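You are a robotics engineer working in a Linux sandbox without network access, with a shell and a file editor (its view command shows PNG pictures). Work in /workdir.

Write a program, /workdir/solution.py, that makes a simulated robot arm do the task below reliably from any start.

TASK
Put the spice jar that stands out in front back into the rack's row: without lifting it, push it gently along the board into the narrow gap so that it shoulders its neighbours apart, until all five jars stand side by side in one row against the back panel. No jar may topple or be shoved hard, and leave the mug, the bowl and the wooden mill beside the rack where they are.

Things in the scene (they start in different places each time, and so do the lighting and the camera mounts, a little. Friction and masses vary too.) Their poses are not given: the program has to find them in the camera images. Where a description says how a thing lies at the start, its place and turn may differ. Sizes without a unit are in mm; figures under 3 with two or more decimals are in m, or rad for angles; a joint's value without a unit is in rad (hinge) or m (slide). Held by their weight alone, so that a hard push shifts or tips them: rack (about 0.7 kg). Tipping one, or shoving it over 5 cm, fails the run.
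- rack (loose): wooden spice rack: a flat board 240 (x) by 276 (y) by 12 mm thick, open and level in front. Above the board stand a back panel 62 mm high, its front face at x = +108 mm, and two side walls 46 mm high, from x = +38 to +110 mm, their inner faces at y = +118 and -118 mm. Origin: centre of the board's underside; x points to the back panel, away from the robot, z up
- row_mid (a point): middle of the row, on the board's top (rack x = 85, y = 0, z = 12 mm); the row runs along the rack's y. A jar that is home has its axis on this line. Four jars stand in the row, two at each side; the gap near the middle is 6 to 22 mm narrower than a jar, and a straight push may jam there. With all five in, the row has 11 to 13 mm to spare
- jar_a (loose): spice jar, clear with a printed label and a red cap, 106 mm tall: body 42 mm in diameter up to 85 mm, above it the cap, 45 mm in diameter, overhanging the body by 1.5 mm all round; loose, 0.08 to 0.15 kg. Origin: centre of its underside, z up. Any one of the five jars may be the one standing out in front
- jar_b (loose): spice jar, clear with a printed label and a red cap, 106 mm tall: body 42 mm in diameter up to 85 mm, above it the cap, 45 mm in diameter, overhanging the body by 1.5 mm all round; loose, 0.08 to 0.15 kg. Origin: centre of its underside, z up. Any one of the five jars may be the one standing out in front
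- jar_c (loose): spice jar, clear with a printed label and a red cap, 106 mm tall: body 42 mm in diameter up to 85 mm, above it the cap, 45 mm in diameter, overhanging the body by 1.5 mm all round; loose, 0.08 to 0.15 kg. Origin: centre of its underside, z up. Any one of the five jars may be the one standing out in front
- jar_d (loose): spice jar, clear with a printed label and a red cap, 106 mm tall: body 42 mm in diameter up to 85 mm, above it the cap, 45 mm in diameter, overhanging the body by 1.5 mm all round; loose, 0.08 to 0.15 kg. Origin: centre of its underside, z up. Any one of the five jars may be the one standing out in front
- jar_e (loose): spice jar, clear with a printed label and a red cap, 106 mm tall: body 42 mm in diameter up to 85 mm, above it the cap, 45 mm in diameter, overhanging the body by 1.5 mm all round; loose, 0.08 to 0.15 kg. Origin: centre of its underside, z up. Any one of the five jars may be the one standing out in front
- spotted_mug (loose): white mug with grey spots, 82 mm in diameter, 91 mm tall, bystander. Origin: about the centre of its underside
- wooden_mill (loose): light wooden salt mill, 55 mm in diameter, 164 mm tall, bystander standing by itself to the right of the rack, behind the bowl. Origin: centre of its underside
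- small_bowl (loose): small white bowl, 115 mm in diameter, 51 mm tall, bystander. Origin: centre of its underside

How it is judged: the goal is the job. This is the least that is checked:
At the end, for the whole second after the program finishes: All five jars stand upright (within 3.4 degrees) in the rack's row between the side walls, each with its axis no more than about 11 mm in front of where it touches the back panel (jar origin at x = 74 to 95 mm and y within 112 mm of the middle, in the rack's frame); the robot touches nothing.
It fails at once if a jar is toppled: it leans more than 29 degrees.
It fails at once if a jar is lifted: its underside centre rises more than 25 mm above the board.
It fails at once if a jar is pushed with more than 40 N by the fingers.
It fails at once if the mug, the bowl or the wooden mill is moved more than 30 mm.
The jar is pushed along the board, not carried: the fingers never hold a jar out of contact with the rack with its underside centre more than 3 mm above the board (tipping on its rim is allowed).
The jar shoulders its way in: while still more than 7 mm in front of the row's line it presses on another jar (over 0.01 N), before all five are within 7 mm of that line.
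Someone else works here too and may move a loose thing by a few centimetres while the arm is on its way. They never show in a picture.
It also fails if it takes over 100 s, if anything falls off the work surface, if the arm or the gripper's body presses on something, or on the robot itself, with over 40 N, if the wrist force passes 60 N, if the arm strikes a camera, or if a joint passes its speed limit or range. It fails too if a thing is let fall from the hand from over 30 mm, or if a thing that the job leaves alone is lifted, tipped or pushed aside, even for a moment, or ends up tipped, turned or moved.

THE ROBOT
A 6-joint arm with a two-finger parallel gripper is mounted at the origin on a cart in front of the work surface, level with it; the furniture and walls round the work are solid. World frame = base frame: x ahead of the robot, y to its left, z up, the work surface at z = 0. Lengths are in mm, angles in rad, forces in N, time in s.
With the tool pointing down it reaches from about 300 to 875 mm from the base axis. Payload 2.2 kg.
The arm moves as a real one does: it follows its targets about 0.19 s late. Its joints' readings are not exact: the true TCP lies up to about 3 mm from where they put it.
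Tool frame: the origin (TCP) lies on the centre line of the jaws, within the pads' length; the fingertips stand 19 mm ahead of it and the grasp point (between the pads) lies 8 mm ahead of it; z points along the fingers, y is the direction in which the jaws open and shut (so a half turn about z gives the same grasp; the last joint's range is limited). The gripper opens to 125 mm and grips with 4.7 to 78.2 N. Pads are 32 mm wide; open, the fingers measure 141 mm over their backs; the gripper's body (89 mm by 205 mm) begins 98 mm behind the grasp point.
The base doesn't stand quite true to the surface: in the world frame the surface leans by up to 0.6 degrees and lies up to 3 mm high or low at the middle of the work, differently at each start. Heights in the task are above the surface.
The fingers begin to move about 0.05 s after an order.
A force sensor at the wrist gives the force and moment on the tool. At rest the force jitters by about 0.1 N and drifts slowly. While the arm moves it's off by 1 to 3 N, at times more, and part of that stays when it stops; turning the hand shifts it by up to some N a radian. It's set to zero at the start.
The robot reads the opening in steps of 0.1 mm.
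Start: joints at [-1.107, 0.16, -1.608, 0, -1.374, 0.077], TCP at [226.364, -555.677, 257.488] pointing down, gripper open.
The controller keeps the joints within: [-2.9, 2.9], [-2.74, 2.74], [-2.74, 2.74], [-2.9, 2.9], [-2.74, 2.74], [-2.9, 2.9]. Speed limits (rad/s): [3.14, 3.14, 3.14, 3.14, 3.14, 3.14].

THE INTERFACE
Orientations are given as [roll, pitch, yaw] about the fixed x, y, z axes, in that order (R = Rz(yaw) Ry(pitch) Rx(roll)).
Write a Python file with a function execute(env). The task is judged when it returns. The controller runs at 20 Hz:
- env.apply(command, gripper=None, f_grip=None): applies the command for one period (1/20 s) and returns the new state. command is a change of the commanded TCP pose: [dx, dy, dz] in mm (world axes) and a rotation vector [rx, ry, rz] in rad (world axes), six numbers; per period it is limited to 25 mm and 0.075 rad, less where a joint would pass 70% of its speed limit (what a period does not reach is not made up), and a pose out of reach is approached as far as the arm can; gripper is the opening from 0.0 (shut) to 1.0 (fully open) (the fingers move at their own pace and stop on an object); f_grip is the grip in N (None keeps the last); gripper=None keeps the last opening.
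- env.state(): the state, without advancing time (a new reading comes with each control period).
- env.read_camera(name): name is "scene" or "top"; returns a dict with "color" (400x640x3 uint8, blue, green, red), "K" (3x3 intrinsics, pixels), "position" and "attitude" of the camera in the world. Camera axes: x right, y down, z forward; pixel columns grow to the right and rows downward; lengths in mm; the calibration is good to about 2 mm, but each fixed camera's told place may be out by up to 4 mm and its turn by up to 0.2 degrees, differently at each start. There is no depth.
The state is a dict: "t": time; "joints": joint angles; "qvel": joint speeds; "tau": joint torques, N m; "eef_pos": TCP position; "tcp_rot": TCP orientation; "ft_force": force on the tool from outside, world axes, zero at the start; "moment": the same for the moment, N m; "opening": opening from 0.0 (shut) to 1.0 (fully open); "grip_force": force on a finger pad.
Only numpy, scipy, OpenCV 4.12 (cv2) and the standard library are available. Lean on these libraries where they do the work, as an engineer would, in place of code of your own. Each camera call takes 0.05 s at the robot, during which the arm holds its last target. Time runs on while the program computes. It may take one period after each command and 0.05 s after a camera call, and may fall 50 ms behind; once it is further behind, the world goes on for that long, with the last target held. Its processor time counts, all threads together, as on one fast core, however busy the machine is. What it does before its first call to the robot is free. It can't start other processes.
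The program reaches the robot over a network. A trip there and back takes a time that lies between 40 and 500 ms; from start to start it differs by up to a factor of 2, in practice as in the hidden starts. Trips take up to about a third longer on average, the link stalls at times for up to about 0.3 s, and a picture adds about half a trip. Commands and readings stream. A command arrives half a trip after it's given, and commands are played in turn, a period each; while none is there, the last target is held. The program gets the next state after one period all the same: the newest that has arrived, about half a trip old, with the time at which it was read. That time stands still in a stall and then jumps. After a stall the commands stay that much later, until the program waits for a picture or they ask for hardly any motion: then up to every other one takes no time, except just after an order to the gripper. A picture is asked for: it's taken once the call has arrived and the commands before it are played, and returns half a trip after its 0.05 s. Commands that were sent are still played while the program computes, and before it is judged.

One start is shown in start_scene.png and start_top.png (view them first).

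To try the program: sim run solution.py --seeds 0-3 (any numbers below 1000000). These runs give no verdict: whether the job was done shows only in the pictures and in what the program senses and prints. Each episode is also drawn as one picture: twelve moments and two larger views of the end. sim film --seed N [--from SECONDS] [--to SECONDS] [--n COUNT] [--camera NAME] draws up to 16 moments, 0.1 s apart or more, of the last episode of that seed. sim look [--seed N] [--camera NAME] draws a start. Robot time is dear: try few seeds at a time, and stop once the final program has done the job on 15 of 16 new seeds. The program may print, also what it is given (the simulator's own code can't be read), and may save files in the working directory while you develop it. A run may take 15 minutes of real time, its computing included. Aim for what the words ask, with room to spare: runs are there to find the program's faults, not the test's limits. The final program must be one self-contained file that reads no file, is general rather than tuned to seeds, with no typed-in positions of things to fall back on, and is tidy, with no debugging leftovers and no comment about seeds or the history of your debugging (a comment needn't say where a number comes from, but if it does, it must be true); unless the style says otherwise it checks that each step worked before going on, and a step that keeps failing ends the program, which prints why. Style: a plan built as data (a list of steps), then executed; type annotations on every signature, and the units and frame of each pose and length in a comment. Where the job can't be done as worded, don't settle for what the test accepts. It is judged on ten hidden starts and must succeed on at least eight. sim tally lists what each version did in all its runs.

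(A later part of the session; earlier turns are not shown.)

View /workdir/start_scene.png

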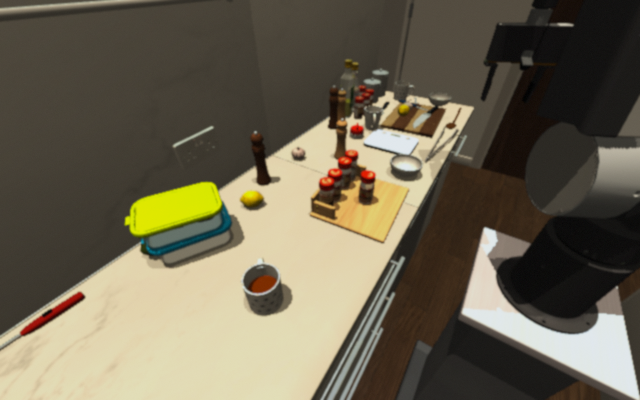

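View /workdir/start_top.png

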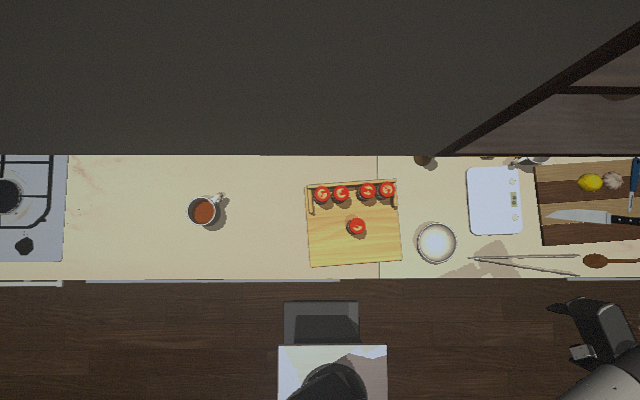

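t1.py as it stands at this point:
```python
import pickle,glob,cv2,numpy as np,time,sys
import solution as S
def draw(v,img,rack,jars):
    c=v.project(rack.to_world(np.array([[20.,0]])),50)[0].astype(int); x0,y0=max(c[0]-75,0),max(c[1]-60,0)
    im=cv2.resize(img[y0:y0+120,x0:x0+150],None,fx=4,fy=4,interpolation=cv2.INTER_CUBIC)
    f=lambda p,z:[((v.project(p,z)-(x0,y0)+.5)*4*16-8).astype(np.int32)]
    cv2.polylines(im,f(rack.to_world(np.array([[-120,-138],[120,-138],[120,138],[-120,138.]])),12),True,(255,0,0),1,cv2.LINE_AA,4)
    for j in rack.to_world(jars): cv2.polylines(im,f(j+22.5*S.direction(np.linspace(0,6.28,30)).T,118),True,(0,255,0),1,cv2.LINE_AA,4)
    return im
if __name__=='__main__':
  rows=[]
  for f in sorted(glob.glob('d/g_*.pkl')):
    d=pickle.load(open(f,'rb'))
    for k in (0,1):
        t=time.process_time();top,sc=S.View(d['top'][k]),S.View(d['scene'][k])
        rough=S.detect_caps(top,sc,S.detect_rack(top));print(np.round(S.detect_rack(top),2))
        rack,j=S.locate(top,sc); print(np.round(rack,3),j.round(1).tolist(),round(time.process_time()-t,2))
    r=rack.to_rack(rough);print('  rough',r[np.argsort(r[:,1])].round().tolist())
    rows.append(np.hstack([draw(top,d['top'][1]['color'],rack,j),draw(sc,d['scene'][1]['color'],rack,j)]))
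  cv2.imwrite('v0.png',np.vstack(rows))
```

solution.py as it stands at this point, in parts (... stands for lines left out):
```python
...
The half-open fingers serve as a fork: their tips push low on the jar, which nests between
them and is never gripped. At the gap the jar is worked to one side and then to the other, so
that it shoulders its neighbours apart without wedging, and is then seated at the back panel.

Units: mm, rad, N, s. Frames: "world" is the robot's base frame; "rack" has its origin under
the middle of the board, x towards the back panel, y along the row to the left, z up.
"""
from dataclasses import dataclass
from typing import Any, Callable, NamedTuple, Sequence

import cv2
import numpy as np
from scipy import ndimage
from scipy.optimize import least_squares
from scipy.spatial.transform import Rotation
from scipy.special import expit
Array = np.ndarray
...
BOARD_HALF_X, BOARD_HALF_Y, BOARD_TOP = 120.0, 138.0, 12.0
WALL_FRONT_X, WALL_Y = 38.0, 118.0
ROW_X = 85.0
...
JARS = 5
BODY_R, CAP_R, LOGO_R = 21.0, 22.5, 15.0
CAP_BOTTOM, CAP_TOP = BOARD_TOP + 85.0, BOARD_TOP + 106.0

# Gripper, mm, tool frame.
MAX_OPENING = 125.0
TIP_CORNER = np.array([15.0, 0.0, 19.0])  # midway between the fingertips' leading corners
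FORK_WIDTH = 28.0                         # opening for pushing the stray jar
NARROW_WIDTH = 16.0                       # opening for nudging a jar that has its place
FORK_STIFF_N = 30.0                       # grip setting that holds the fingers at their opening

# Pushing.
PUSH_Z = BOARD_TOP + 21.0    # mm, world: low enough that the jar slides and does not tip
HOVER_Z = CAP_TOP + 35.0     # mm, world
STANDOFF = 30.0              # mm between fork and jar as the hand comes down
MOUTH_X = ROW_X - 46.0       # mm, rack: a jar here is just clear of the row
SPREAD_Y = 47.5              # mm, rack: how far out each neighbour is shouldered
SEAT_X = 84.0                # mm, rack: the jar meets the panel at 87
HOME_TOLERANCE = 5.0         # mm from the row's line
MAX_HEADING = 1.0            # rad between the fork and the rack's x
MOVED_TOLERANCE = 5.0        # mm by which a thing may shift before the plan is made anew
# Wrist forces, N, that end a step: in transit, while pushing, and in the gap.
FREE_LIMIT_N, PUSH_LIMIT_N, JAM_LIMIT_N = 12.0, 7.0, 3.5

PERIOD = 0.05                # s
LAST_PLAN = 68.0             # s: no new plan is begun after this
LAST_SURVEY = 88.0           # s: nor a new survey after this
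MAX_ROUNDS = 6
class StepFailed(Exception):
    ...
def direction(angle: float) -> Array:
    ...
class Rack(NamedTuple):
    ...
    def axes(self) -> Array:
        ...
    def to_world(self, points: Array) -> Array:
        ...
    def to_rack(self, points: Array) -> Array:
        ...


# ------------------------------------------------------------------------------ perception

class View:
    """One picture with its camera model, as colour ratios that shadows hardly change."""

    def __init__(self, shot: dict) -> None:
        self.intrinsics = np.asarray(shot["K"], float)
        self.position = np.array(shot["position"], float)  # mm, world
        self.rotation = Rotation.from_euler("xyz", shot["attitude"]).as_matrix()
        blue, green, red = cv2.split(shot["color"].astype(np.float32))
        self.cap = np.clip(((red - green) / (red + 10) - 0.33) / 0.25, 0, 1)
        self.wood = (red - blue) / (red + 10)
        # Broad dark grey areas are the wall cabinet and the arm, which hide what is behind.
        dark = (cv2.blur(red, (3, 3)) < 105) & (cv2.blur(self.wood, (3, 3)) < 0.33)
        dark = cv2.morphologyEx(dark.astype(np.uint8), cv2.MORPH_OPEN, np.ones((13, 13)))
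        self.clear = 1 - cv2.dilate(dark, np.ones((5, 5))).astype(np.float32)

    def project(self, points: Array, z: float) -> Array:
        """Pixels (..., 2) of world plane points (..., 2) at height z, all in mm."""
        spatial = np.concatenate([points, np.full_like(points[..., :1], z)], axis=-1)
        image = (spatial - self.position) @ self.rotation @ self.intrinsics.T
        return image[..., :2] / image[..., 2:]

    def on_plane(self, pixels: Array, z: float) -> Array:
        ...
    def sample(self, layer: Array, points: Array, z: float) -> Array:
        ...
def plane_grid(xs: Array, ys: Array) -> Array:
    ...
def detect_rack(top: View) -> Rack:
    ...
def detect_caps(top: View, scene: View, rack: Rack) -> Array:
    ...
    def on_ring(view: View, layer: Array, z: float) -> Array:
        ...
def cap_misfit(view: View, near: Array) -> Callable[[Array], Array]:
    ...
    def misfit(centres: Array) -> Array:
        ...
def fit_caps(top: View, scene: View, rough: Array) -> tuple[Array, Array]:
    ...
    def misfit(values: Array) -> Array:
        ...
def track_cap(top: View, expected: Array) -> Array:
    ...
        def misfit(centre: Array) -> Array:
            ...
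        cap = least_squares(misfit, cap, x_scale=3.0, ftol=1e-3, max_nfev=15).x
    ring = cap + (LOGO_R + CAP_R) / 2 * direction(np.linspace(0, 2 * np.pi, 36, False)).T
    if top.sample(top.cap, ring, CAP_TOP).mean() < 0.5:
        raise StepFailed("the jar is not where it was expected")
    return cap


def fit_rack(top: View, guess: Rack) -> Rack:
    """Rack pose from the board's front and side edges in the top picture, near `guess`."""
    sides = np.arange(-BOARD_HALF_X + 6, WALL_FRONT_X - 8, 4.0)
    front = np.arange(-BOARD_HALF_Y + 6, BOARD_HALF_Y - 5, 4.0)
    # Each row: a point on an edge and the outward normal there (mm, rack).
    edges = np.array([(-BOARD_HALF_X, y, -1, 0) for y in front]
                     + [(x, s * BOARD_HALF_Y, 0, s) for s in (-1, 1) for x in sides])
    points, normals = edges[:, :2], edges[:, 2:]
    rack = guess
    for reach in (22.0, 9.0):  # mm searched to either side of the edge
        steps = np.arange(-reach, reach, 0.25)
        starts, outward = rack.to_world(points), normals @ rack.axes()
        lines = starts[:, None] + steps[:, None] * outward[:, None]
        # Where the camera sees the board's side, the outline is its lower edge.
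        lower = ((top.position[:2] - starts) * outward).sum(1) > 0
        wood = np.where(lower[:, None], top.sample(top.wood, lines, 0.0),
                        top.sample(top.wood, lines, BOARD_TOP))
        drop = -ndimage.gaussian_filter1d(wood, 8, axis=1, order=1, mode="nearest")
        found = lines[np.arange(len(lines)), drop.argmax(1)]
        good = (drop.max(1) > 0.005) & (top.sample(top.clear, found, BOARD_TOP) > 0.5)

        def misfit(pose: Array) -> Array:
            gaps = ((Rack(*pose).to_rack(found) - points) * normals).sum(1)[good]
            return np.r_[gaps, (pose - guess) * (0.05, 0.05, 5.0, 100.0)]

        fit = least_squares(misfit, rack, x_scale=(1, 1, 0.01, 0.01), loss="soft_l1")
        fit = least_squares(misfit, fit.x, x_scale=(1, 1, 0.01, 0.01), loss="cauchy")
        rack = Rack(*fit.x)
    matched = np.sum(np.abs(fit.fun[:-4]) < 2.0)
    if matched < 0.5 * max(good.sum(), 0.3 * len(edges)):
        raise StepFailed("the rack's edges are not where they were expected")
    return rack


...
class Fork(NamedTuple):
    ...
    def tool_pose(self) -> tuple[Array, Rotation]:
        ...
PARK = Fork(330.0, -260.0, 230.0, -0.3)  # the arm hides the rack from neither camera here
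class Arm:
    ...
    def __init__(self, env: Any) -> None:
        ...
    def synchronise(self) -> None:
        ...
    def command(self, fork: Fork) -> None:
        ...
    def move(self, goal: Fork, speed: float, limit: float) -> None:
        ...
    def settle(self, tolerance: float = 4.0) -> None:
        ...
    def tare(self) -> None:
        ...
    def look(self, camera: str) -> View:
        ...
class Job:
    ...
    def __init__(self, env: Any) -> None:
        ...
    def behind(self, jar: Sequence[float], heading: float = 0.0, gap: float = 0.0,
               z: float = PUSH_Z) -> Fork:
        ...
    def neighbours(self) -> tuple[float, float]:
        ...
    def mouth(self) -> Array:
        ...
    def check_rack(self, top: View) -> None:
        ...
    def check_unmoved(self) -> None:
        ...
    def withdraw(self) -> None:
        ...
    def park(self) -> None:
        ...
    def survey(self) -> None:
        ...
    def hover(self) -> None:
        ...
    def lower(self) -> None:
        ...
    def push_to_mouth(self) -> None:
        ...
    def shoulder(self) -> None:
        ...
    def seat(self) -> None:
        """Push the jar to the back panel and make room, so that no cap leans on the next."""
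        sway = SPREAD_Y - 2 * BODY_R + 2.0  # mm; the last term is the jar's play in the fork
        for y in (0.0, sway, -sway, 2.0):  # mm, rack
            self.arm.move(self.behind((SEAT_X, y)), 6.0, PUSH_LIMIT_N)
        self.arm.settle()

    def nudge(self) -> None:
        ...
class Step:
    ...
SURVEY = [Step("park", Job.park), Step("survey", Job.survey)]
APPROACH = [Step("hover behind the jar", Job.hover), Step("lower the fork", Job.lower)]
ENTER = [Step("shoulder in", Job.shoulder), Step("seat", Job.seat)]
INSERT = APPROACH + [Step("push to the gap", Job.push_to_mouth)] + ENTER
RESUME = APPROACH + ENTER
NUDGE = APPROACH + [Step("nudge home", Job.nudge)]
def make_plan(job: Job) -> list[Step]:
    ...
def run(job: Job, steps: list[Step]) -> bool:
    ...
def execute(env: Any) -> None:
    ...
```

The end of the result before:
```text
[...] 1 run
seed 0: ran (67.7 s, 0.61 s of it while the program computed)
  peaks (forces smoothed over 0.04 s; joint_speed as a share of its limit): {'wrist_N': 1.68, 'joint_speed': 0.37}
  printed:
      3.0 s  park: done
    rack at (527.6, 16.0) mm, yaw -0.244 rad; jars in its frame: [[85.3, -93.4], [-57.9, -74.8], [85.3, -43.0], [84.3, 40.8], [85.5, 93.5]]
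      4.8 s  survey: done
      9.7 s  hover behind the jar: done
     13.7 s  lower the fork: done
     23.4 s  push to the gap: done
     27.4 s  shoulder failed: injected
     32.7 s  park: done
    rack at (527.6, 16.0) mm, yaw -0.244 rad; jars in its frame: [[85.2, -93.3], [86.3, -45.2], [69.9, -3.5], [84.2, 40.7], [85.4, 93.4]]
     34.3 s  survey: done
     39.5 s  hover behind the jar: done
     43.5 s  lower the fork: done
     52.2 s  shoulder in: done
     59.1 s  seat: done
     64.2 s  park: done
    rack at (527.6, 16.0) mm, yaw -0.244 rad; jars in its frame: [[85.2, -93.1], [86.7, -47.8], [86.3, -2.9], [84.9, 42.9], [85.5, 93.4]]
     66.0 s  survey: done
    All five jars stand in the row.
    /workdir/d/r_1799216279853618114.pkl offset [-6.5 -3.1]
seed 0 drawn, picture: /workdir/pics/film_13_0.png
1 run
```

```bash
cd /workdir; sed -i 's/^SEAT_X = 84.0 /SEAT_X = 85.0 /; s/2 \* BODY_R + 2.0  # mm/2 * BODY_R + 2.5  # mm/' solution.py; sed -i 's/72\./77./' faultB.txt; cat solution.py faultB.txt head.txt > devB.py; sim run devB.py --seeds 7; sed -n '/^# ----.* motion/,$p' solution.py
```

```text
seed 7: ran (81.69 s, 1.23 s of it while the program computed)
  peaks (forces smoothed over 0.04 s; joint_speed as a share of its limit): {'wrist_N': 2.13, 'joint_speed': 0.31}
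  printed:
      2.8 s  park: done
    rack at (493.6, 102.7) mm, yaw -0.135 rad; jars in its frame: [[84.6, -92.2], [81.6, -39.8], [-34.9, -13.4], [83.6, 36.9], [81.8, 92.7]]
      4.2 s  survey: done
      9.0 s  hover behind the jar: done
     12.5 s  lower the fork failed: the rack has moved by 11 mm
     17.7 s  park: done
    rack at (493.6, 102.7) mm, yaw -0.134 rad; jars in its frame: [[84.7, -92.2], [81.7, -39.9], [-34.8, -13.4], [83.6, 36.8], [82.0, 92.6]]
     19.2 s  survey: done
     23.8 s  hover behind the jar: done
     27.5 s  lower the fork failed: the rack has moved by 12 mm
     32.9 s  park: done
    rack at (493.6, 102.7) mm, yaw -0.135 rad; jars in its frame: [[84.6, -92.1], [81.7, -39.8], [-34.9, -13.4], [83.6, 36.9], [81.8, 92.7]]
     34.3 s  survey: done
     38.9 s  hover behind the jar: done
     42.8 s  lower the fork failed: the rack has moved by 13 mm
     48.1 s  park: done
    rack at (493.6, 102.7) mm, yaw -0.135 rad; jars in its frame: [[84.7, -92.1], [81.6, -39.8], [-34.9, -13.4], [83.5, 36.9], [81.8, 92.7]]
     49.6 s  survey: done
     54.3 s  hover behind the jar: done
     58.0 s  lower the fork failed: the rack has moved by 11 mm
     63.2 s  park: done
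    rack at (493.6, 102.7) mm, yaw -0.135 rad; jars in its frame: [[84.7, -92.1], [81.7, -39.8], [-34.9, -13.4], [83.6, 36.9], [81.9, 92.6]]
     64.8 s  survey: done
     69.4 s  hover behind the jar: done
     73.1 s  lower the fork failed: the rack has moved by 7 mm
     78.5 s  park: done
    rack at (493.6, 102.7) mm, yaw -0.135 rad; jars in its frame: [[84.7, -92.1], [81.6, -39.8], [-34.9, -13.5], [83.5, 37.0], [81.9, 92.7]]
     79.9 s  survey: done
    Stopping: out of time or tries after the steps above, with no complete row seen.
    /workdir/d/r_1799216441093133159.pkl offset [0. 0.]
seed 7 drawn, picture: /workdir/pics/film_14_7.png
1 run
# ---------------------------------------------------------------------------------- motion

class Fork(NamedTuple):
    """Pose of the fork, world frame: its tips' midpoint in mm and its heading in rad."""
    x: float
    y: float
    z: float
    heading: float

    def tool_pose(self) -> tuple[Array, Rotation]:
        """TCP position (mm) and orientation, world frame.

        The fingers lean forward so that only their tips touch the jar: a little near the
        base, where the elbow is folded, and more far out, to stay clear of the wall cabinet.
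        """
        lean = np.interp(self.x, (480.0, 650.0), (0.17, 0.42))  # mm, world -> rad
        rotation = Rotation.from_euler("xyz", (np.pi, -lean, self.heading))
        return np.array(self[:3]) - rotation.apply(TIP_CORNER), rotation


PARK = Fork(330.0, -260.0, 230.0, -0.3)  # the arm hides the rack from neither camera here


class Arm:
    """Streams smooth fork moves to the robot and watches the wrist force."""

    def __init__(self, env: Any) -> None:
        self.env = env
        self.state = env.state()
        self.synchronise()
        self.width = FORK_WIDTH  # commanded opening, mm
        self.force_zero = np.array(self.state["ft_force"], float)
        self.force = np.zeros(3)  # smoothed force since the last tare, N, world

    def synchronise(self) -> None:
        """Take the measured pose as the commanded one, since commands are only changes."""
        self.position = np.array(self.state["eef_pos"], float)  # TCP, mm, world
        self.rotation = Rotation.from_euler("xyz", self.state["tcp_rot"])
        tip = self.position + self.rotation.apply(TIP_CORNER)
        self.fork = Fork(*tip, self.state["tcp_rot"][2])

    def command(self, fork: Fork) -> None:
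        """Command `fork` for one period."""
        position, rotation = fork.tool_pose()
        step = position - self.position
        turn = (rotation * self.rotation.inv()).as_rotvec()
        share = 1 / max(1.0, np.linalg.norm(step) / 18.0, np.linalg.norm(turn) / 0.04)
        self.state = self.env.apply(share * np.r_[step, turn],
                                    gripper=self.width / MAX_OPENING, f_grip=FORK_STIFF_N)
        self.position = self.position + share * step
        self.rotation = Rotation.from_rotvec(share * turn) * self.rotation
        self.fork = fork
        self.force += 0.4 * (self.state["ft_force"] - self.force_zero - self.force)

    def move(self, goal: Fork, speed: float, limit: float) -> None:
        """Move straight to `goal` at a mean `speed` (mm/s); fail above `limit` (N)."""
        start, change = np.array(self.fork), np.subtract(goal, self.fork)
        duration = max(np.linalg.norm(change[:3]) / speed, abs(change[3]) / 0.45, 0.3)
        for phase in np.linspace(0, np.pi, round(duration / PERIOD) + 1)[1:]:
            self.command(Fork(*(start + change * (1 - np.cos(phase)) / 2)))
            if np.linalg.norm(self.force) > limit:
                raise StepFailed(f"the hand met {np.linalg.norm(self.force):.1f} N")

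    def settle(self, tolerance: float = 4.0) -> None:
        """Hold the target until the arm is seen at rest within `tolerance` (mm) of it."""
        calm = 0
        for _ in range(round(3.0 / PERIOD)):
            before = self.state
            self.command(self.fork)
            if self.state["t"] > before["t"]:
                creep = np.linalg.norm(self.state["eef_pos"] - before["eef_pos"])
                error = np.linalg.norm(self.state["eef_pos"] - self.position)
                calm = calm + 1 if creep < 0.15 and error < tolerance else 0
            if calm >= 4:
                return
        raise StepFailed("the arm does not come to rest on its target")

    def tare(self) -> None:
        """Take the present wrist force as zero."""
        self.force_zero = self.force_zero + self.force
        self.force = np.zeros(3)

    def look(self, camera: str) -> View:
        """Take a picture."""
        shot = self.env.read_camera(camera)
        self.state = self.env.state()
        return View(shot)


# ------------------------------------------------------------------------------- the steps

class Job:
    """What is known of the scene, and the actions that the plan is made of."""
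    rack: Rack
    jars: Array     # (5, 2), mm, rack, from right to left, as last surveyed
    stray: int      # index of the jar to be pushed
    heading: float  # rad, rack: the fork's heading for the first push

    def __init__(self, env: Any) -> None:
        self.arm = Arm(env)
        self.offset = np.zeros(2)  # mm, world: a place as the arm has it minus as seen
        self.scene_shift = np.zeros(2)  # mm, world: as the scene camera has it minus the top

    def behind(self, jar: Sequence[float], heading: float = 0.0, gap: float = 0.0,
               z: float = PUSH_Z) -> Fork:
        """The fork `gap` mm short of nesting a jar at `jar` (mm, rack), at world height z (mm).

        `heading` is in rad from the rack's x.
        """
        nest = np.sqrt(BODY_R ** 2 - (self.arm.width / 2) ** 2)
        yaw = self.rack.yaw + heading
        tip = self.rack.to_world(jar) + self.offset - (nest + gap) * direction(yaw)
        return Fork(*tip, z, yaw)

    def neighbours(self) -> tuple[float, float]:
        """Rack y (mm) of the jars to the right and to the left of the row's widest gap."""
        row = np.delete(self.jars[:, 1], self.stray)
        gap = int(np.argmax(np.diff(row)))
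        return row[gap], row[gap + 1]

    def mouth(self) -> Array:
        """The place (mm, rack) just in front of the gap."""
        return np.array([MOUTH_X, np.mean(self.neighbours())])

    def check_rack(self, top: View) -> None:
        """Fail if the picture shows that the rack has moved."""
        row_mid = np.array([ROW_X, 0.0])  # mm, rack
        seen = fit_rack(top, self.rack)
        shift = np.linalg.norm(seen.to_world(row_mid) - self.rack.to_world(row_mid))
        if shift > MOVED_TOLERANCE:
            raise StepFailed(f"the rack has moved by {shift:.0f} mm")

    def check_unmoved(self) -> None:
        """Fail if the rack or the stray jar has been moved since the survey."""
        top = self.arm.look("top")
        self.check_rack(top)
        if self.jars[self.stray, 0] < MOUTH_X:  # deeper in, the cabinet may hide the cap
            expected = self.rack.to_world(self.jars[self.stray])
            shift = np.linalg.norm(track_cap(top, expected) - expected)
            if shift > MOVED_TOLERANCE:
                raise StepFailed(f"the jar has moved by {shift:.0f} mm")

    def withdraw(self) -> None:
        """If the fork is down, back it out of any contact and raise it above the caps."""
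        arm = self.arm
        if arm.fork.z < HOVER_Z - 1.0:
            back = np.array(arm.fork[:2]) - 22.0 * direction(arm.fork.heading)
            arm.move(Fork(*back, arm.fork.z, arm.fork.heading), 30.0, np.inf)
            arm.move(arm.fork._replace(z=HOVER_Z), 110.0, np.inf)

    def park(self) -> None:
        """Go from above the caps to where both cameras see the rack."""
        arm = self.arm
        if arm.fork.z < PARK.z - 30.0:
            inward = np.array(arm.fork[:2]) * min(1.0, 480.0 / np.hypot(*arm.fork[:2]))
            arm.move(Fork(*inward, PARK.z, arm.fork.heading), 180.0, np.inf)
        arm.move(PARK, 200.0, np.inf)
        arm.settle(tolerance=40.0)
        arm.synchronise()
        arm.tare()

    def survey(self) -> None:
        """Find the rack and the jars, and pick the jar that stands furthest out."""
        top, scene = self.arm.look("top"), self.arm.look("scene")
        scene.position[:2] -= self.scene_shift
        self.rack = fit_rack(top, detect_rack(top))
        caps, shift = fit_caps(top, scene, detect_caps(top, scene, self.rack))
        self.scene_shift = self.scene_shift + shift
        jars = self.rack.to_rack(caps)
        self.jars = jars[np.argsort(jars[:, 1])]
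        self.stray = int(np.argmin(self.jars[:, 0]))
        print(f"rack at ({self.rack.x:.1f}, {self.rack.y:.1f}) mm, yaw {self.rack.yaw:.3f} rad;"
              f" jars in its frame: {self.jars.round(1).tolist()}")

    def hover(self) -> None:
        """Bring the fork above a spot behind the stray jar."""
        goal = self.behind(self.jars[self.stray], self.heading, STANDOFF, HOVER_Z)
        self.arm.move(goal._replace(z=PARK.z), 200.0, FREE_LIMIT_N)
        self.arm.move(goal, 120.0, FREE_LIMIT_N)
        self.arm.settle()
        self.arm.tare()
        self.check_unmoved()

    def lower(self) -> None:
        """Come down behind the jar to pushing height."""
        self.arm.move(self.arm.fork._replace(z=PUSH_Z), 60.0, PUSH_LIMIT_N)
        self.arm.settle()
        if np.linalg.norm(self.arm.force) > PUSH_LIMIT_N:
            raise StepFailed("the fork came down on something")
        self.arm.tare()
        self.check_unmoved()

    def push_to_mouth(self) -> None:
        """Push the jar to the front of the gap and turn the fork square to the row."""
        arm, mouth = self.arm, self.mouth()
        arm.move(self.behind(self.jars[self.stray], self.heading, -4.0), 22.0, PUSH_LIMIT_N)
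        arm.move(self.behind(mouth - (8.0, 0.0), self.heading), 28.0, PUSH_LIMIT_N)
        arm.move(self.behind(mouth - (6.0, 0.0)), 12.0, PUSH_LIMIT_N)
        arm.move(self.behind(mouth), 10.0, PUSH_LIMIT_N)
        arm.settle()
        arm.tare()
        # The nested jar ties the camera's frame to the arm's.
        top = arm.look("top")
        expected = self.rack.to_world(mouth)
        error = expected - track_cap(top, expected)
        if np.linalg.norm(error) > 14.0:
            raise StepFailed("the jar has slipped out of the fork")
        self.check_rack(top)
        self.offset = self.offset + error

    def shoulder(self) -> None:
        """Work the jar into the gap, opening first the side with less to give."""
        near, far = sorted(self.neighbours(), key=abs, reverse=True)
        side = np.sign(near - far)
        path = []  # places of the jar, mm, rack
        for edge, other, way in ((near, far, side), (far, side * SPREAD_Y, -side)):
            half_gap = abs(edge - other) / 2
            depth = np.sqrt(max((2 * CAP_R) ** 2 - half_gap ** 2, 12.0 ** 2))
            reach = np.sqrt((2 * BODY_R) ** 2 - depth ** 2)  # sideways, body against body
            path += [(ROW_X - depth, (edge + other) / 2), (ROW_X - depth, way * (SPREAD_Y - reach))]
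        path.append((ROW_X - 5.0, 0.0))
        for place in path:
            self.arm.move(self.behind(place), 9.0, JAM_LIMIT_N)
        self.arm.settle()
        self.check_rack(self.arm.look("top"))  # a jammed jar would have shoved it

    def seat(self) -> None:
        """Push the jar to the back panel and make room, so that no cap leans on the next."""
        sway = SPREAD_Y - 2 * BODY_R + 2.5  # mm; the last term is the jar's play in the fork
        for y in (0.0, sway, -sway, 2.0):  # mm, rack
            self.arm.move(self.behind((SEAT_X, y)), 6.0, PUSH_LIMIT_N)
        self.arm.settle()

    def nudge(self) -> None:
        """Push a jar that has its place in the row straight to the back panel."""
        x, y = self.jars[self.stray]
        self.arm.move(self.behind((x, y), gap=6.0), 20.0, PUSH_LIMIT_N)
        self.arm.move(self.behind((SEAT_X, y)), 6.0, PUSH_LIMIT_N)
        self.arm.settle()


# -------------------------------------------------------------------------------- the plan

@dataclass(frozen=True)
class Step:
    """An action of the plan; it raises StepFailed if its check does not pass."""
    name: str
    action: Callable[[Job], None]


SURVEY = [Step("park", Job.park), Step("survey", Job.survey)]
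APPROACH = [Step("hover behind the jar", Job.hover), Step("lower the fork", Job.lower)]
ENTER = [Step("shoulder in", Job.shoulder), Step("seat", Job.seat)]
INSERT = APPROACH + [Step("push to the gap", Job.push_to_mouth)] + ENTER
RESUME = APPROACH + ENTER
NUDGE = APPROACH + [Step("nudge home", Job.nudge)]


def make_plan(job: Job) -> list[Step]:
    """The steps that the last survey calls for; none once all five jars are home."""
    jar = job.jars[job.stray]  # mm, rack
    if jar[0] > ROW_X - HOME_TOLERANCE:
        return []
    job.arm.width, job.heading = FORK_WIDTH, 0.0
    if jar[0] > ROW_X - 14.0:
        job.arm.width = NARROW_WIDTH
        return NUDGE
    way = job.mouth() - jar
    if way[0] < 8.0 and abs(way[1]) < 12.0:
        return RESUME
    job.heading = float(np.clip(np.arctan2(way[1], way[0]), -MAX_HEADING, MAX_HEADING))
    return INSERT


def run(job: Job, steps: list[Step]) -> bool:
    """Carry out steps until one fails; say whether all of them worked."""
    for step in steps:
        try:
            step.action(job)
        except StepFailed as reason:
            print(f"{job.arm.state['t']:5.1f} s  {step.name} failed: {reason}")
            return False
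        print(f"{job.arm.state['t']:5.1f} s  {step.name}: done")
    return True


def execute(env: Any) -> None:
    """Survey, plan and push, until a survey shows all five jars in the row."""
    job = Job(env)
    for rounds_left in reversed(range(MAX_ROUNDS)):
        if job.arm.state["t"] > LAST_SURVEY:
            break
        if not run(job, SURVEY):
            continue
        plan = make_plan(job)
        if not plan:
            print("All five jars stand in the row.")
            return
        if rounds_left == 0 or job.arm.state["t"] > LAST_PLAN:
            break
        run(job, plan)
        job.withdraw()
    print("Stopping: out of time or tries after the steps above, with no complete row seen.")
```

```bash
cd /workdir; cat > t4.py <<'E'
import pickle,cv2,numpy as np,solution as S
from t1 import draw
log,pics=pickle.load(open('d/r_1799216441093133159.pkl','rb'))
t0=S.View(pics[0][2]);r=S.fit_rack(t0,S.detect_rack(t0));ims=[];e=np.zeros((0,2))
for i in (2,3):
    c=pics[i][2];v=S.View(c);r2=S.fit_rack(v,r);print(r,r2)
    w=cv2.applyColorMap(np.clip(v.wood*v.clear*255,0,255).astype(np.uint8),cv2.COLORMAP_TURBO)
    ims.append(np.hstack([draw(v,c['color'],r2,e),draw(v,w,r,e)]))
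cv2.imwrite('v0.png',np.vstack(ims))
E
python3 t4.py
```

View /workdir/v0.png

```text
Rack(x=np.float64(493.643106145513), y=np.float64(102.65702417493921), yaw=np.float64(-0.1346976051677428), scale=np.float64(0.9978249105884539)) Rack(x=np.float64(493.28457757531334), y=np.float64(102.6673309784532), yaw=np.float64(-0.13663600931520917), scale=np.float64(0.9974525410283787))
Rack(x=np.float64(493.643106145513), y=np.float64(102.65702417493921), yaw=np.float64(-0.1346976051677428), scale=np.float64(0.9978249105884539)) Rack(x=np.float64(504.31935743006744), y=np.float64(101.28853841627885), yaw=np.float64(-0.13352955444802977), scale=np.float64(0.9979833793194867))
```

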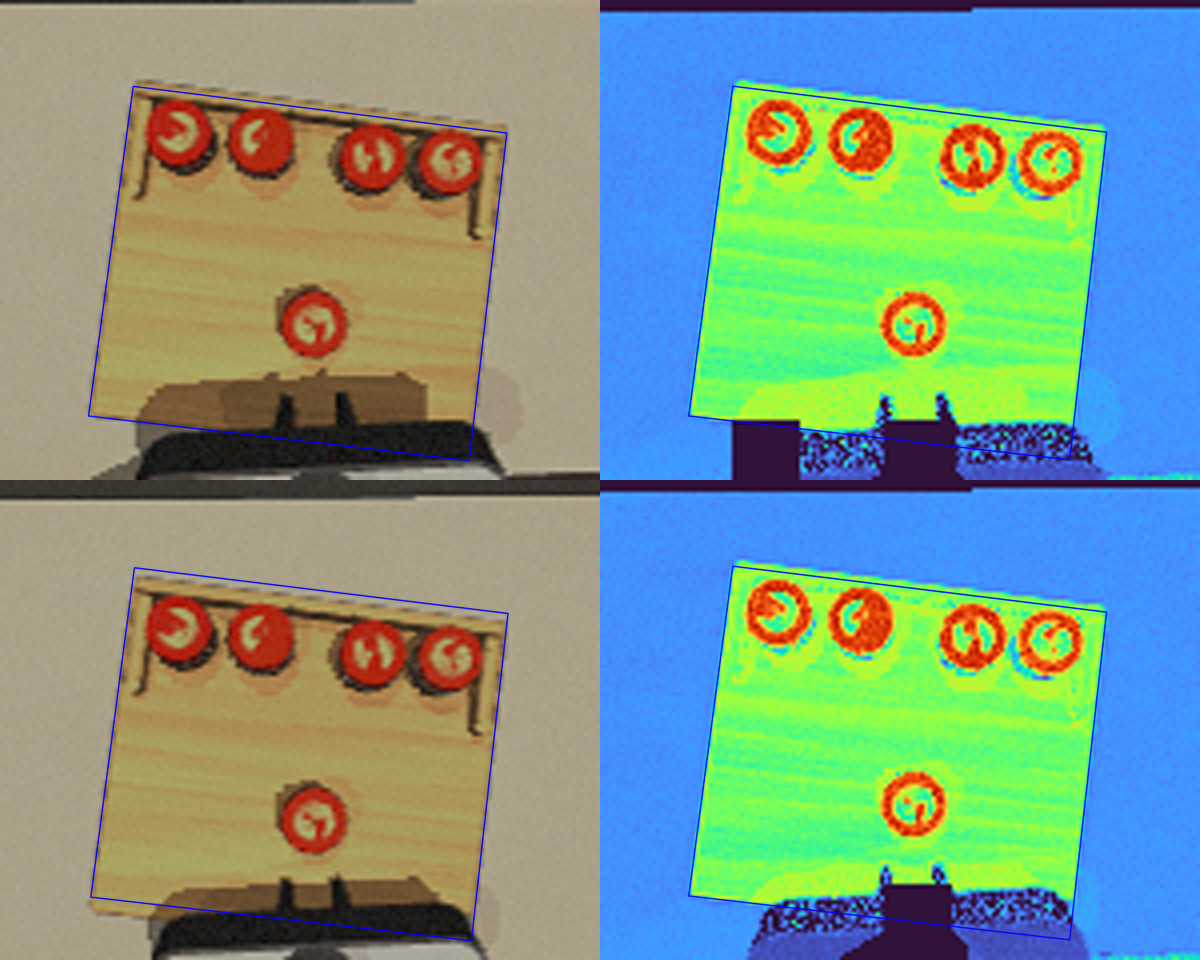

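```bash
cd /workdir; python3 - <<'E'
s=open('solution.py').read()
def rep(a,b):
    global s
    assert s.count(a)==1,a
    s=s.replace(a,b)
rep("from dataclasses import dataclass\n","from dataclasses import dataclass\nfrom itertools import product\n")
rep('''FORK_WIDTH = 28.0 ''','''ARM_BOXES = (((-22, 22), (-32, 32), (-90, 20)),        # x, y, z ranges round the fingers,
             ((-75, 48), (-106, 106), (-215, -85)),    # the gripper's body
             ((-80, 70), (-125, 125), (-450, -215)))   # and the wrist
FORK_WIDTH = 28.0 ''')
rep('''    def __init__(self, shot: dict) -> None:
''','''    def __init__(self, shot: dict, state: dict) -> None:
''')
rep('''        self.clear = 1 - cv2.dilate(dark, np.ones((5, 5))).astype(np.float32)
''','''        self.clear = 1 - cv2.dilate(dark, np.ones((5, 5))).astype(np.float32)
        # Where the hand may be in the picture, going by the robot's state.
        self.hand = np.zeros_like(red)
        tool = Rotation.from_euler("xyz", state["tcp_rot"])
        for box in ARM_BOXES:
            corners = state["eef_pos"] + tool.apply(np.array(list(product(*box)), float))
            pixels = self.project(corners[:, :2], corners[:, 2:]).round().astype(np.int32)
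            cv2.fillConvexPoly(self.hand, cv2.convexHull(pixels), 1.0)
''')
rep("def project(self, points: Array, z: float) -> Array:","def project(self, points: Array, z: float | Array) -> Array:")
rep("return View(shot)","return View(shot, self.state)")
a=s.index("def fit_rack");b=s.index("# ---------------------------------------------------------------------------------- motion")
s=s[:a]+'''def board_outline() -> tuple[Array, Array]:
    """Points (n, 2) along the board's front and open sides and their outward normals; mm, rack."""
    sides = np.arange(-BOARD_HALF_X + 6, WALL_FRONT_X - 8, 4.0)
    front = np.arange(-BOARD_HALF_Y + 6, BOARD_HALF_Y - 5, 4.0)
    edges = np.array([(-BOARD_HALF_X, y, -1, 0) for y in front]
                     + [(x, s * BOARD_HALF_Y, 0, s) for s in (-1, 1) for x in sides])
    return edges[:, :2], edges[:, 2:]


OUTLINE, OUTWARD = board_outline()


def find_edges(top: View, rack: Rack, reach: float) -> tuple[Array, Array, Array]:
    """Search `reach` mm to either side of each outline point for where the wood ends.

    Returns the places (n, 2; mm, world), which of them are in view, and which are true edges.
    """
    starts, outward = rack.to_world(OUTLINE), OUTWARD @ rack.axes()
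    lines = starts[:, None] + np.arange(-reach, reach, 0.25)[:, None] * outward[:, None]
    # Where the camera sees the board's side, the outline is its lower edge.
    lower = ((top.position[:2] - starts) * outward).sum(1) > 0
    wood = np.where(lower[:, None], top.sample(top.wood, lines, 0.0),
                    top.sample(top.wood, lines, BOARD_TOP))
    drop = -ndimage.gaussian_filter1d(wood, 8, axis=1, order=1, mode="nearest")
    found = lines[np.arange(len(lines)), drop.argmax(1)]
    in_view = top.sample(top.hand, lines, BOARD_TOP).max(1) < 0.5
    return found, in_view, in_view & (drop.max(1) > 0.005)


def edge_gaps(rack: Rack, found: Array) -> Array:
    """How far (mm) each of the places `found` (n, 2; mm, world) lies outside the outline."""
    return ((rack.to_rack(found) - OUTLINE) * OUTWARD).sum(1)


def fit_rack(top: View, rack: Rack) -> tuple[Rack, Array]:
    """Refine a rough rack pose on the board's edges; also say which outline points were seen."""
    for reach in (16.0, 8.0):  # mm
        found, _, is_edge = find_edges(top, rack, reach)

        def misfit(pose: Array) -> Array:
            return np.r_[edge_gaps(Rack(*pose), found)[is_edge], 100.0 * (pose[3] - 1)]

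        for loss in ("soft_l1", "cauchy"):
            rack = Rack(*least_squares(misfit, rack, x_scale=(1, 1, 0.01, 0.01), loss=loss).x)
    seen = is_edge & (np.abs(edge_gaps(rack, found)) < 2.0)
    if seen.mean() < 0.4:
        raise StepFailed("what was taken for the rack does not have its outline")
    return rack, seen


'''+s[b:]
a=s.index('        """Fail if the picture shows that the rack has moved."""');b=s.index("    def check_unmoved")
s=s[:a]+'''        """Fail if an edge of the board that is in view is no longer where the survey saw it."""
        found, in_view, is_edge = find_edges(top, self.rack, 8.0)
        in_place = is_edge & (np.abs(edge_gaps(self.rack, found)) < MOVED_TOLERANCE)
        for normal in np.unique(OUTWARD, axis=0):
            expected = self.outline_seen & in_view & np.all(OUTWARD == normal, axis=1)
            if expected.sum() >= 8 and in_place[expected].mean() < 0.3:
                raise StepFailed("the rack has moved")

'''+s[b:]
rep("self.rack = fit_rack(top, detect_rack(top))","self.rack, self.outline_seen = fit_rack(top, detect_rack(top))")
rep('''    jars: Array     # (5, 2), mm, rack, from right to left, as last surveyed
    stray: int      # index of the jar to be pushed
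    heading: float  # rad''','''    outline_seen: Array  # which points of the board's outline the last survey saw
    jars: Array          # (5, 2), mm, rack, from right to left, as last surveyed
    stray: int           # index of the jar to be pushed
    heading: float       # rad''')
rep('''        near, far = sorted(self.neighbours(), key=abs, reverse=True)
        side = np.sign(near - far)
''','''        first, second = sorted(self.neighbours(), key=abs, reverse=True)  # mm, rack y
        side = np.sign(first - second)
''')
rep("((near, far, side), (far, side * SPREAD_Y, -side))","((first, second, side), (second, side * SPREAD_Y, -side))")
rep("opening first the side with less to give","shouldering aside one neighbour and then the other")
open('solution.py','w').write(s)
E
cat > t5.py <<'E'
import pickle,glob,cv2,numpy as np,solution as S
ims=[]
for f in sorted(glob.glob('d/r_*.pkl')):
    log,pics=pickle.load(open(f,'rb'));o=[]
    for i,(t,n,c) in enumerate(pics):
        if n!='top':continue
        st=min((l[0] for l in log),key=lambda s:abs(s['t']-t+.4));v=S.View(c,st)
        if i+1<len(pics) and pics[i+1][1]=='scene':
            r,seen=S.fit_rack(v,S.detect_rack(v));o.append(f'| S{seen.mean():.2f}')
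        else:
            fd,iv,ie=S.find_edges(v,r,8.);ip=ie&(abs(S.edge_gaps(r,fd))<5)
            o.append(','.join(f'{ip[e].sum()}/{e.sum()}' for e in [seen&iv&np.all(S.OUTWARD==k,1) for k in np.unique(S.OUTWARD,axis=0)]))
            if len(ims)<12 and '0931' not in f or '1093' in f and i==3:
                im=c['color'].copy();im[cv2.Canny((v.hand*255).astype(np.uint8),50,100)>0]=(0,255,0);ims.append(cv2.resize(im[130:380,200:480],None,fx=1.5,fy=1.5))
    print(f[-10:],*o)
cv2.imwrite('v0.png',np.vstack([np.hstack(ims[i:i+4]) for i in (0,4,len(ims)-4)]))
E
OMP_NUM_THREADS=1 python3 t5.py
```

View /workdir/v0.png

```text
329946.pkl
561344.pkl | S1.00 18/18,20/20,36/36 18/18,20/20,36/36 0/0,7/7,6/6 | S1.00
306469.pkl | S1.00 11/11,22/22,36/36 14/14,23/23,36/36 0/0,4/4,5/5 | S1.00
035859.pkl | S1.00 0/0,30/30,33/33 0/0,33/33,34/34 0/0,2/2,4/4 | S1.00
848481.pkl | S1.00 0/0,17/17,12/12 0/0,20/20,12/12 2/2,0/0,36/36 | S1.00
145730.pkl | S1.00 39/39,36/36,30/30 32/32,36/36,27/27 0/0,3/3,3/3 | S1.00
348991.pkl | S1.00 22/22,36/36,14/14 | S1.00 15/15,36/36,25/25 18/18,36/36,25/25 3/3,0/0,36/36 | S1.00 4/4,0/0,36/36 3/3,1/1,36/36 3/3,0/0,36/36 | S1.00
618114.pkl | S1.00 53/53,24/24,36/36 47/47,21/21,36/36 0/0,0/0,0/0 | S1.00 0/0,0/0,0/0 0/0,0/0,2/2 0/0,0/0,0/0 | S1.00
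133159.pkl | S1.00 0/0,20/20,34/34 0/0,20/20,32/32 | S1.00 0/0,21/21,34/34 0/0,20/20,32/32 | S1.00 0/0,21/21,34/34 0/0,20/20,32/32 | S1.00 0/0,21/21,34/34 0/0,20/20,32/32 | S1.00 0/0,21/21,34/34 0/0,20/20,32/32 | S1.00
```

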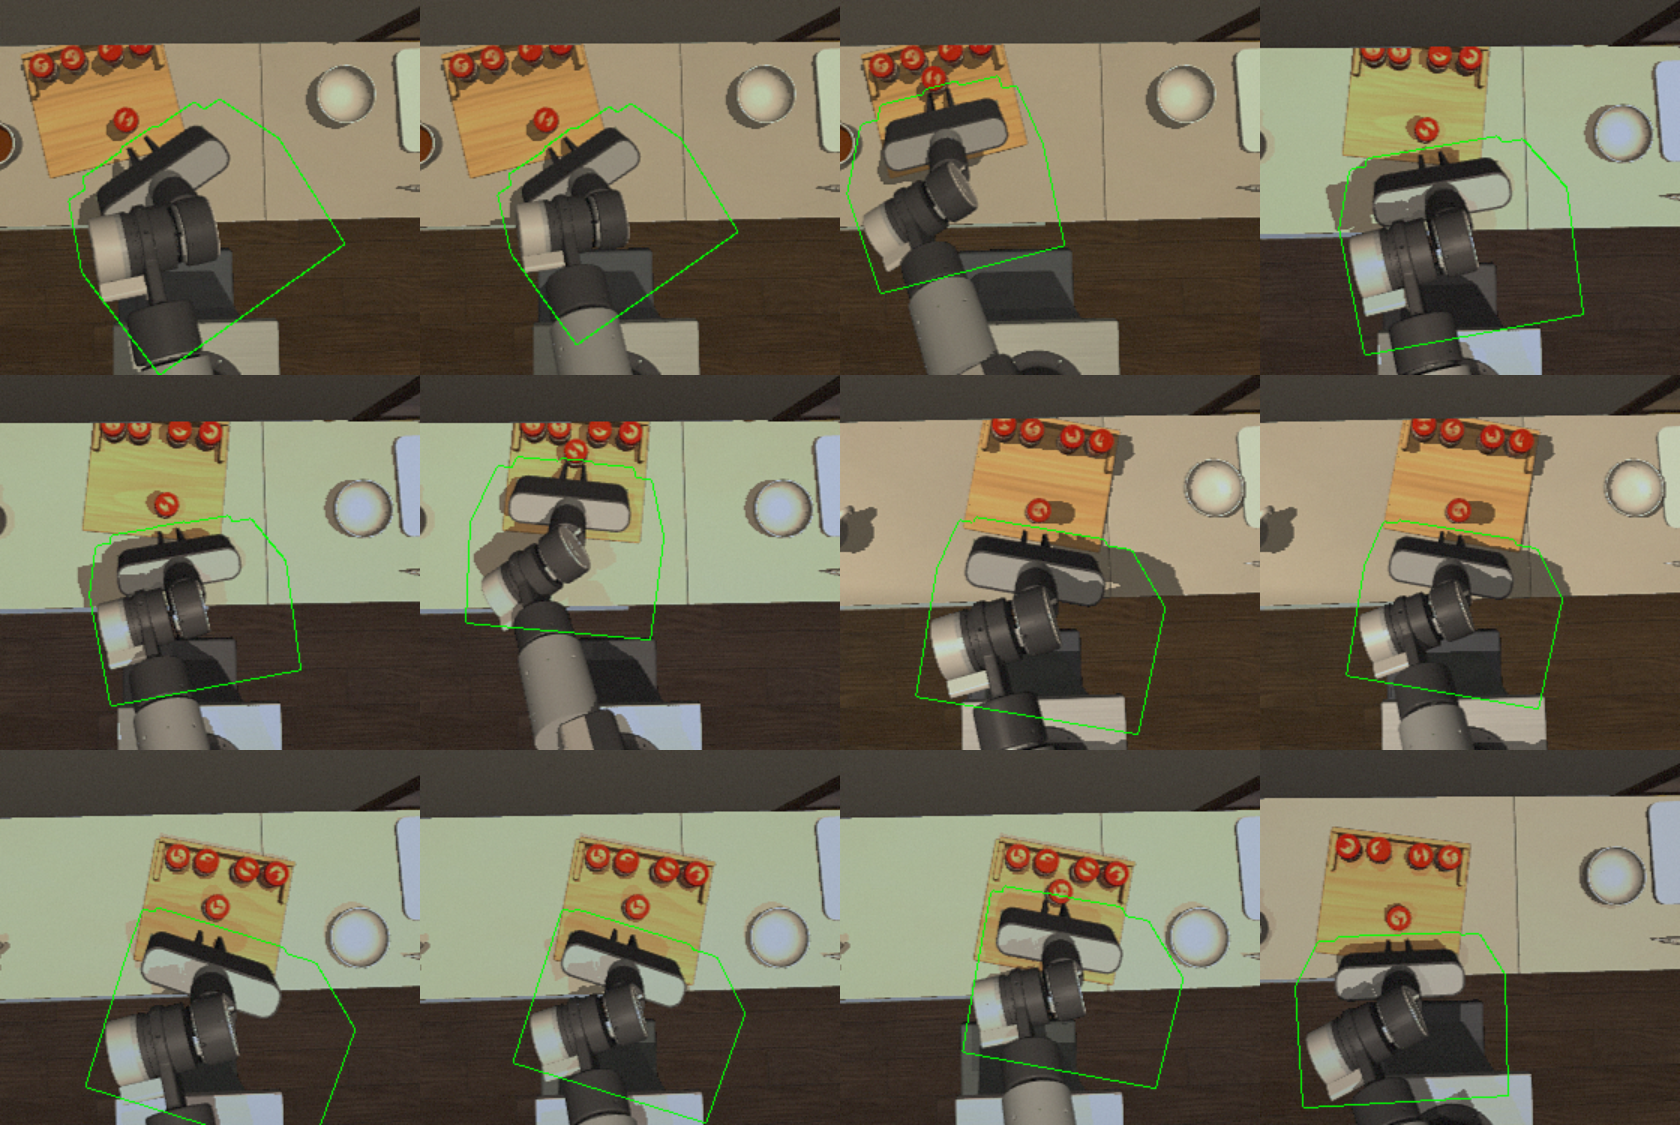

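```bash
cd /workdir; python3 - <<'E'
s=open('solution.py').read()
a=s.index("ARM_BOXES = ");b=s.index("FORK_WIDTH = 28")
s=s[:a]+'''ARM_BOXES = (((-22, 22), (-32, 32), (-90, 20)),        # x, y, z ranges round the fingers,
             ((-60, 45), (-105, 105), (-205, -85)),    # the gripper's body,
             ((-50, 50), (-50, 50), (-320, -205)),     # the flange
             ((-80, 70), (-115, 115), (-440, -320)))   # and the wrist
'''+s[b:]
open('solution.py','w').write(s)
E
OMP_NUM_THREADS=1 python3 t5.py; cat solution.py faultB.txt head.txt > devB.py; sim run devB.py --seeds 7
```

```text
329946.pkl
561344.pkl | S1.00 21/21,21/21,36/36 21/21,21/21,36/36 0/0,20/20,6/6 | S1.00
306469.pkl | S1.00 12/12,23/23,36/36 15/15,24/24,36/36 0/0,16/16,8/8 | S1.00
035859.pkl | S1.00 4/4,31/31,36/36 5/5,34/34,36/36 0/0,2/2,14/14 | S1.00
848481.pkl | S1.00 0/0,18/18,28/28 0/0,23/23,23/23 5/5,0/0,36/36 | S1.00
145730.pkl | S1.00 39/39,36/36,31/31 35/35,36/36,28/28 0/0,8/8,13/13 | S1.00
348991.pkl | S1.00 27/27,36/36,18/18 | S1.00 22/22,36/36,27/27 25/25,36/36,28/28 6/8,0/0,36/36 | S1.00 7/9,0/0,36/36 6/8,3/3,36/36 6/7,0/0,36/36 | S1.00
618114.pkl | S1.00 53/53,24/24,36/36 47/47,22/22,36/36 0/0,0/0,6/6 | S1.00 0/0,0/0,9/9 2/2,0/0,36/36 1/1,0/0,9/9 | S1.00
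133159.pkl | S1.00 5/5,22/22,36/36 7/7,21/21,36/36 | S1.00 5/5,22/22,36/36 7/7,20/20,36/36 | S1.00 5/5,22/22,36/36 7/7,20/20,36/36 | S1.00 5/5,22/22,36/36 7/7,20/20,36/36 | S1.00 5/5,22/22,36/36 7/7,20/20,36/36 | S1.00
seed 7: ran (52.5 s, 0.64 s of it while the program computed)
  peaks (forces smoothed over 0.04 s; joint_speed as a share of its limit): {'wrist_N': 2.13, 'joint_speed': 0.3}
  printed:
      2.8 s  park: done
    rack at (493.6, 102.7) mm, yaw -0.135 rad; jars in its frame: [[84.7, -92.2], [81.6, -39.8], [-34.9, -13.4], [83.6, 36.9], [81.9, 92.7]]
      4.2 s  survey: done
      9.0 s  hover behind the jar: done
     12.5 s  lower the fork: done
     19.0 s  push to the gap: done
     23.7 s  shoulder failed: injected
     29.0 s  park: done
    rack at (493.6, 102.6) mm, yaw -0.135 rad; jars in its frame: [[84.6, -92.0], [85.0, -45.4], [77.2, -1.2], [85.1, 42.5], [81.9, 92.7]]
     30.5 s  survey: done
     35.5 s  hover behind the jar: done
     39.2 s  lower the fork: done
     43.8 s  nudge home: done
     49.4 s  park: done
    rack at (493.6, 102.7) mm, yaw -0.134 rad; jars in its frame: [[84.6, -92.0], [85.1, -46.5], [85.0, -1.8], [85.3, 43.1], [81.9, 92.6]]
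     50.7 s  survey: done
    All five jars stand in the row.
    /workdir/d/r_1799216657703313062.pkl offset [-1.5 -1.8]
seed 7 drawn, picture: /workdir/pics/film_15_7.png
1 run
```

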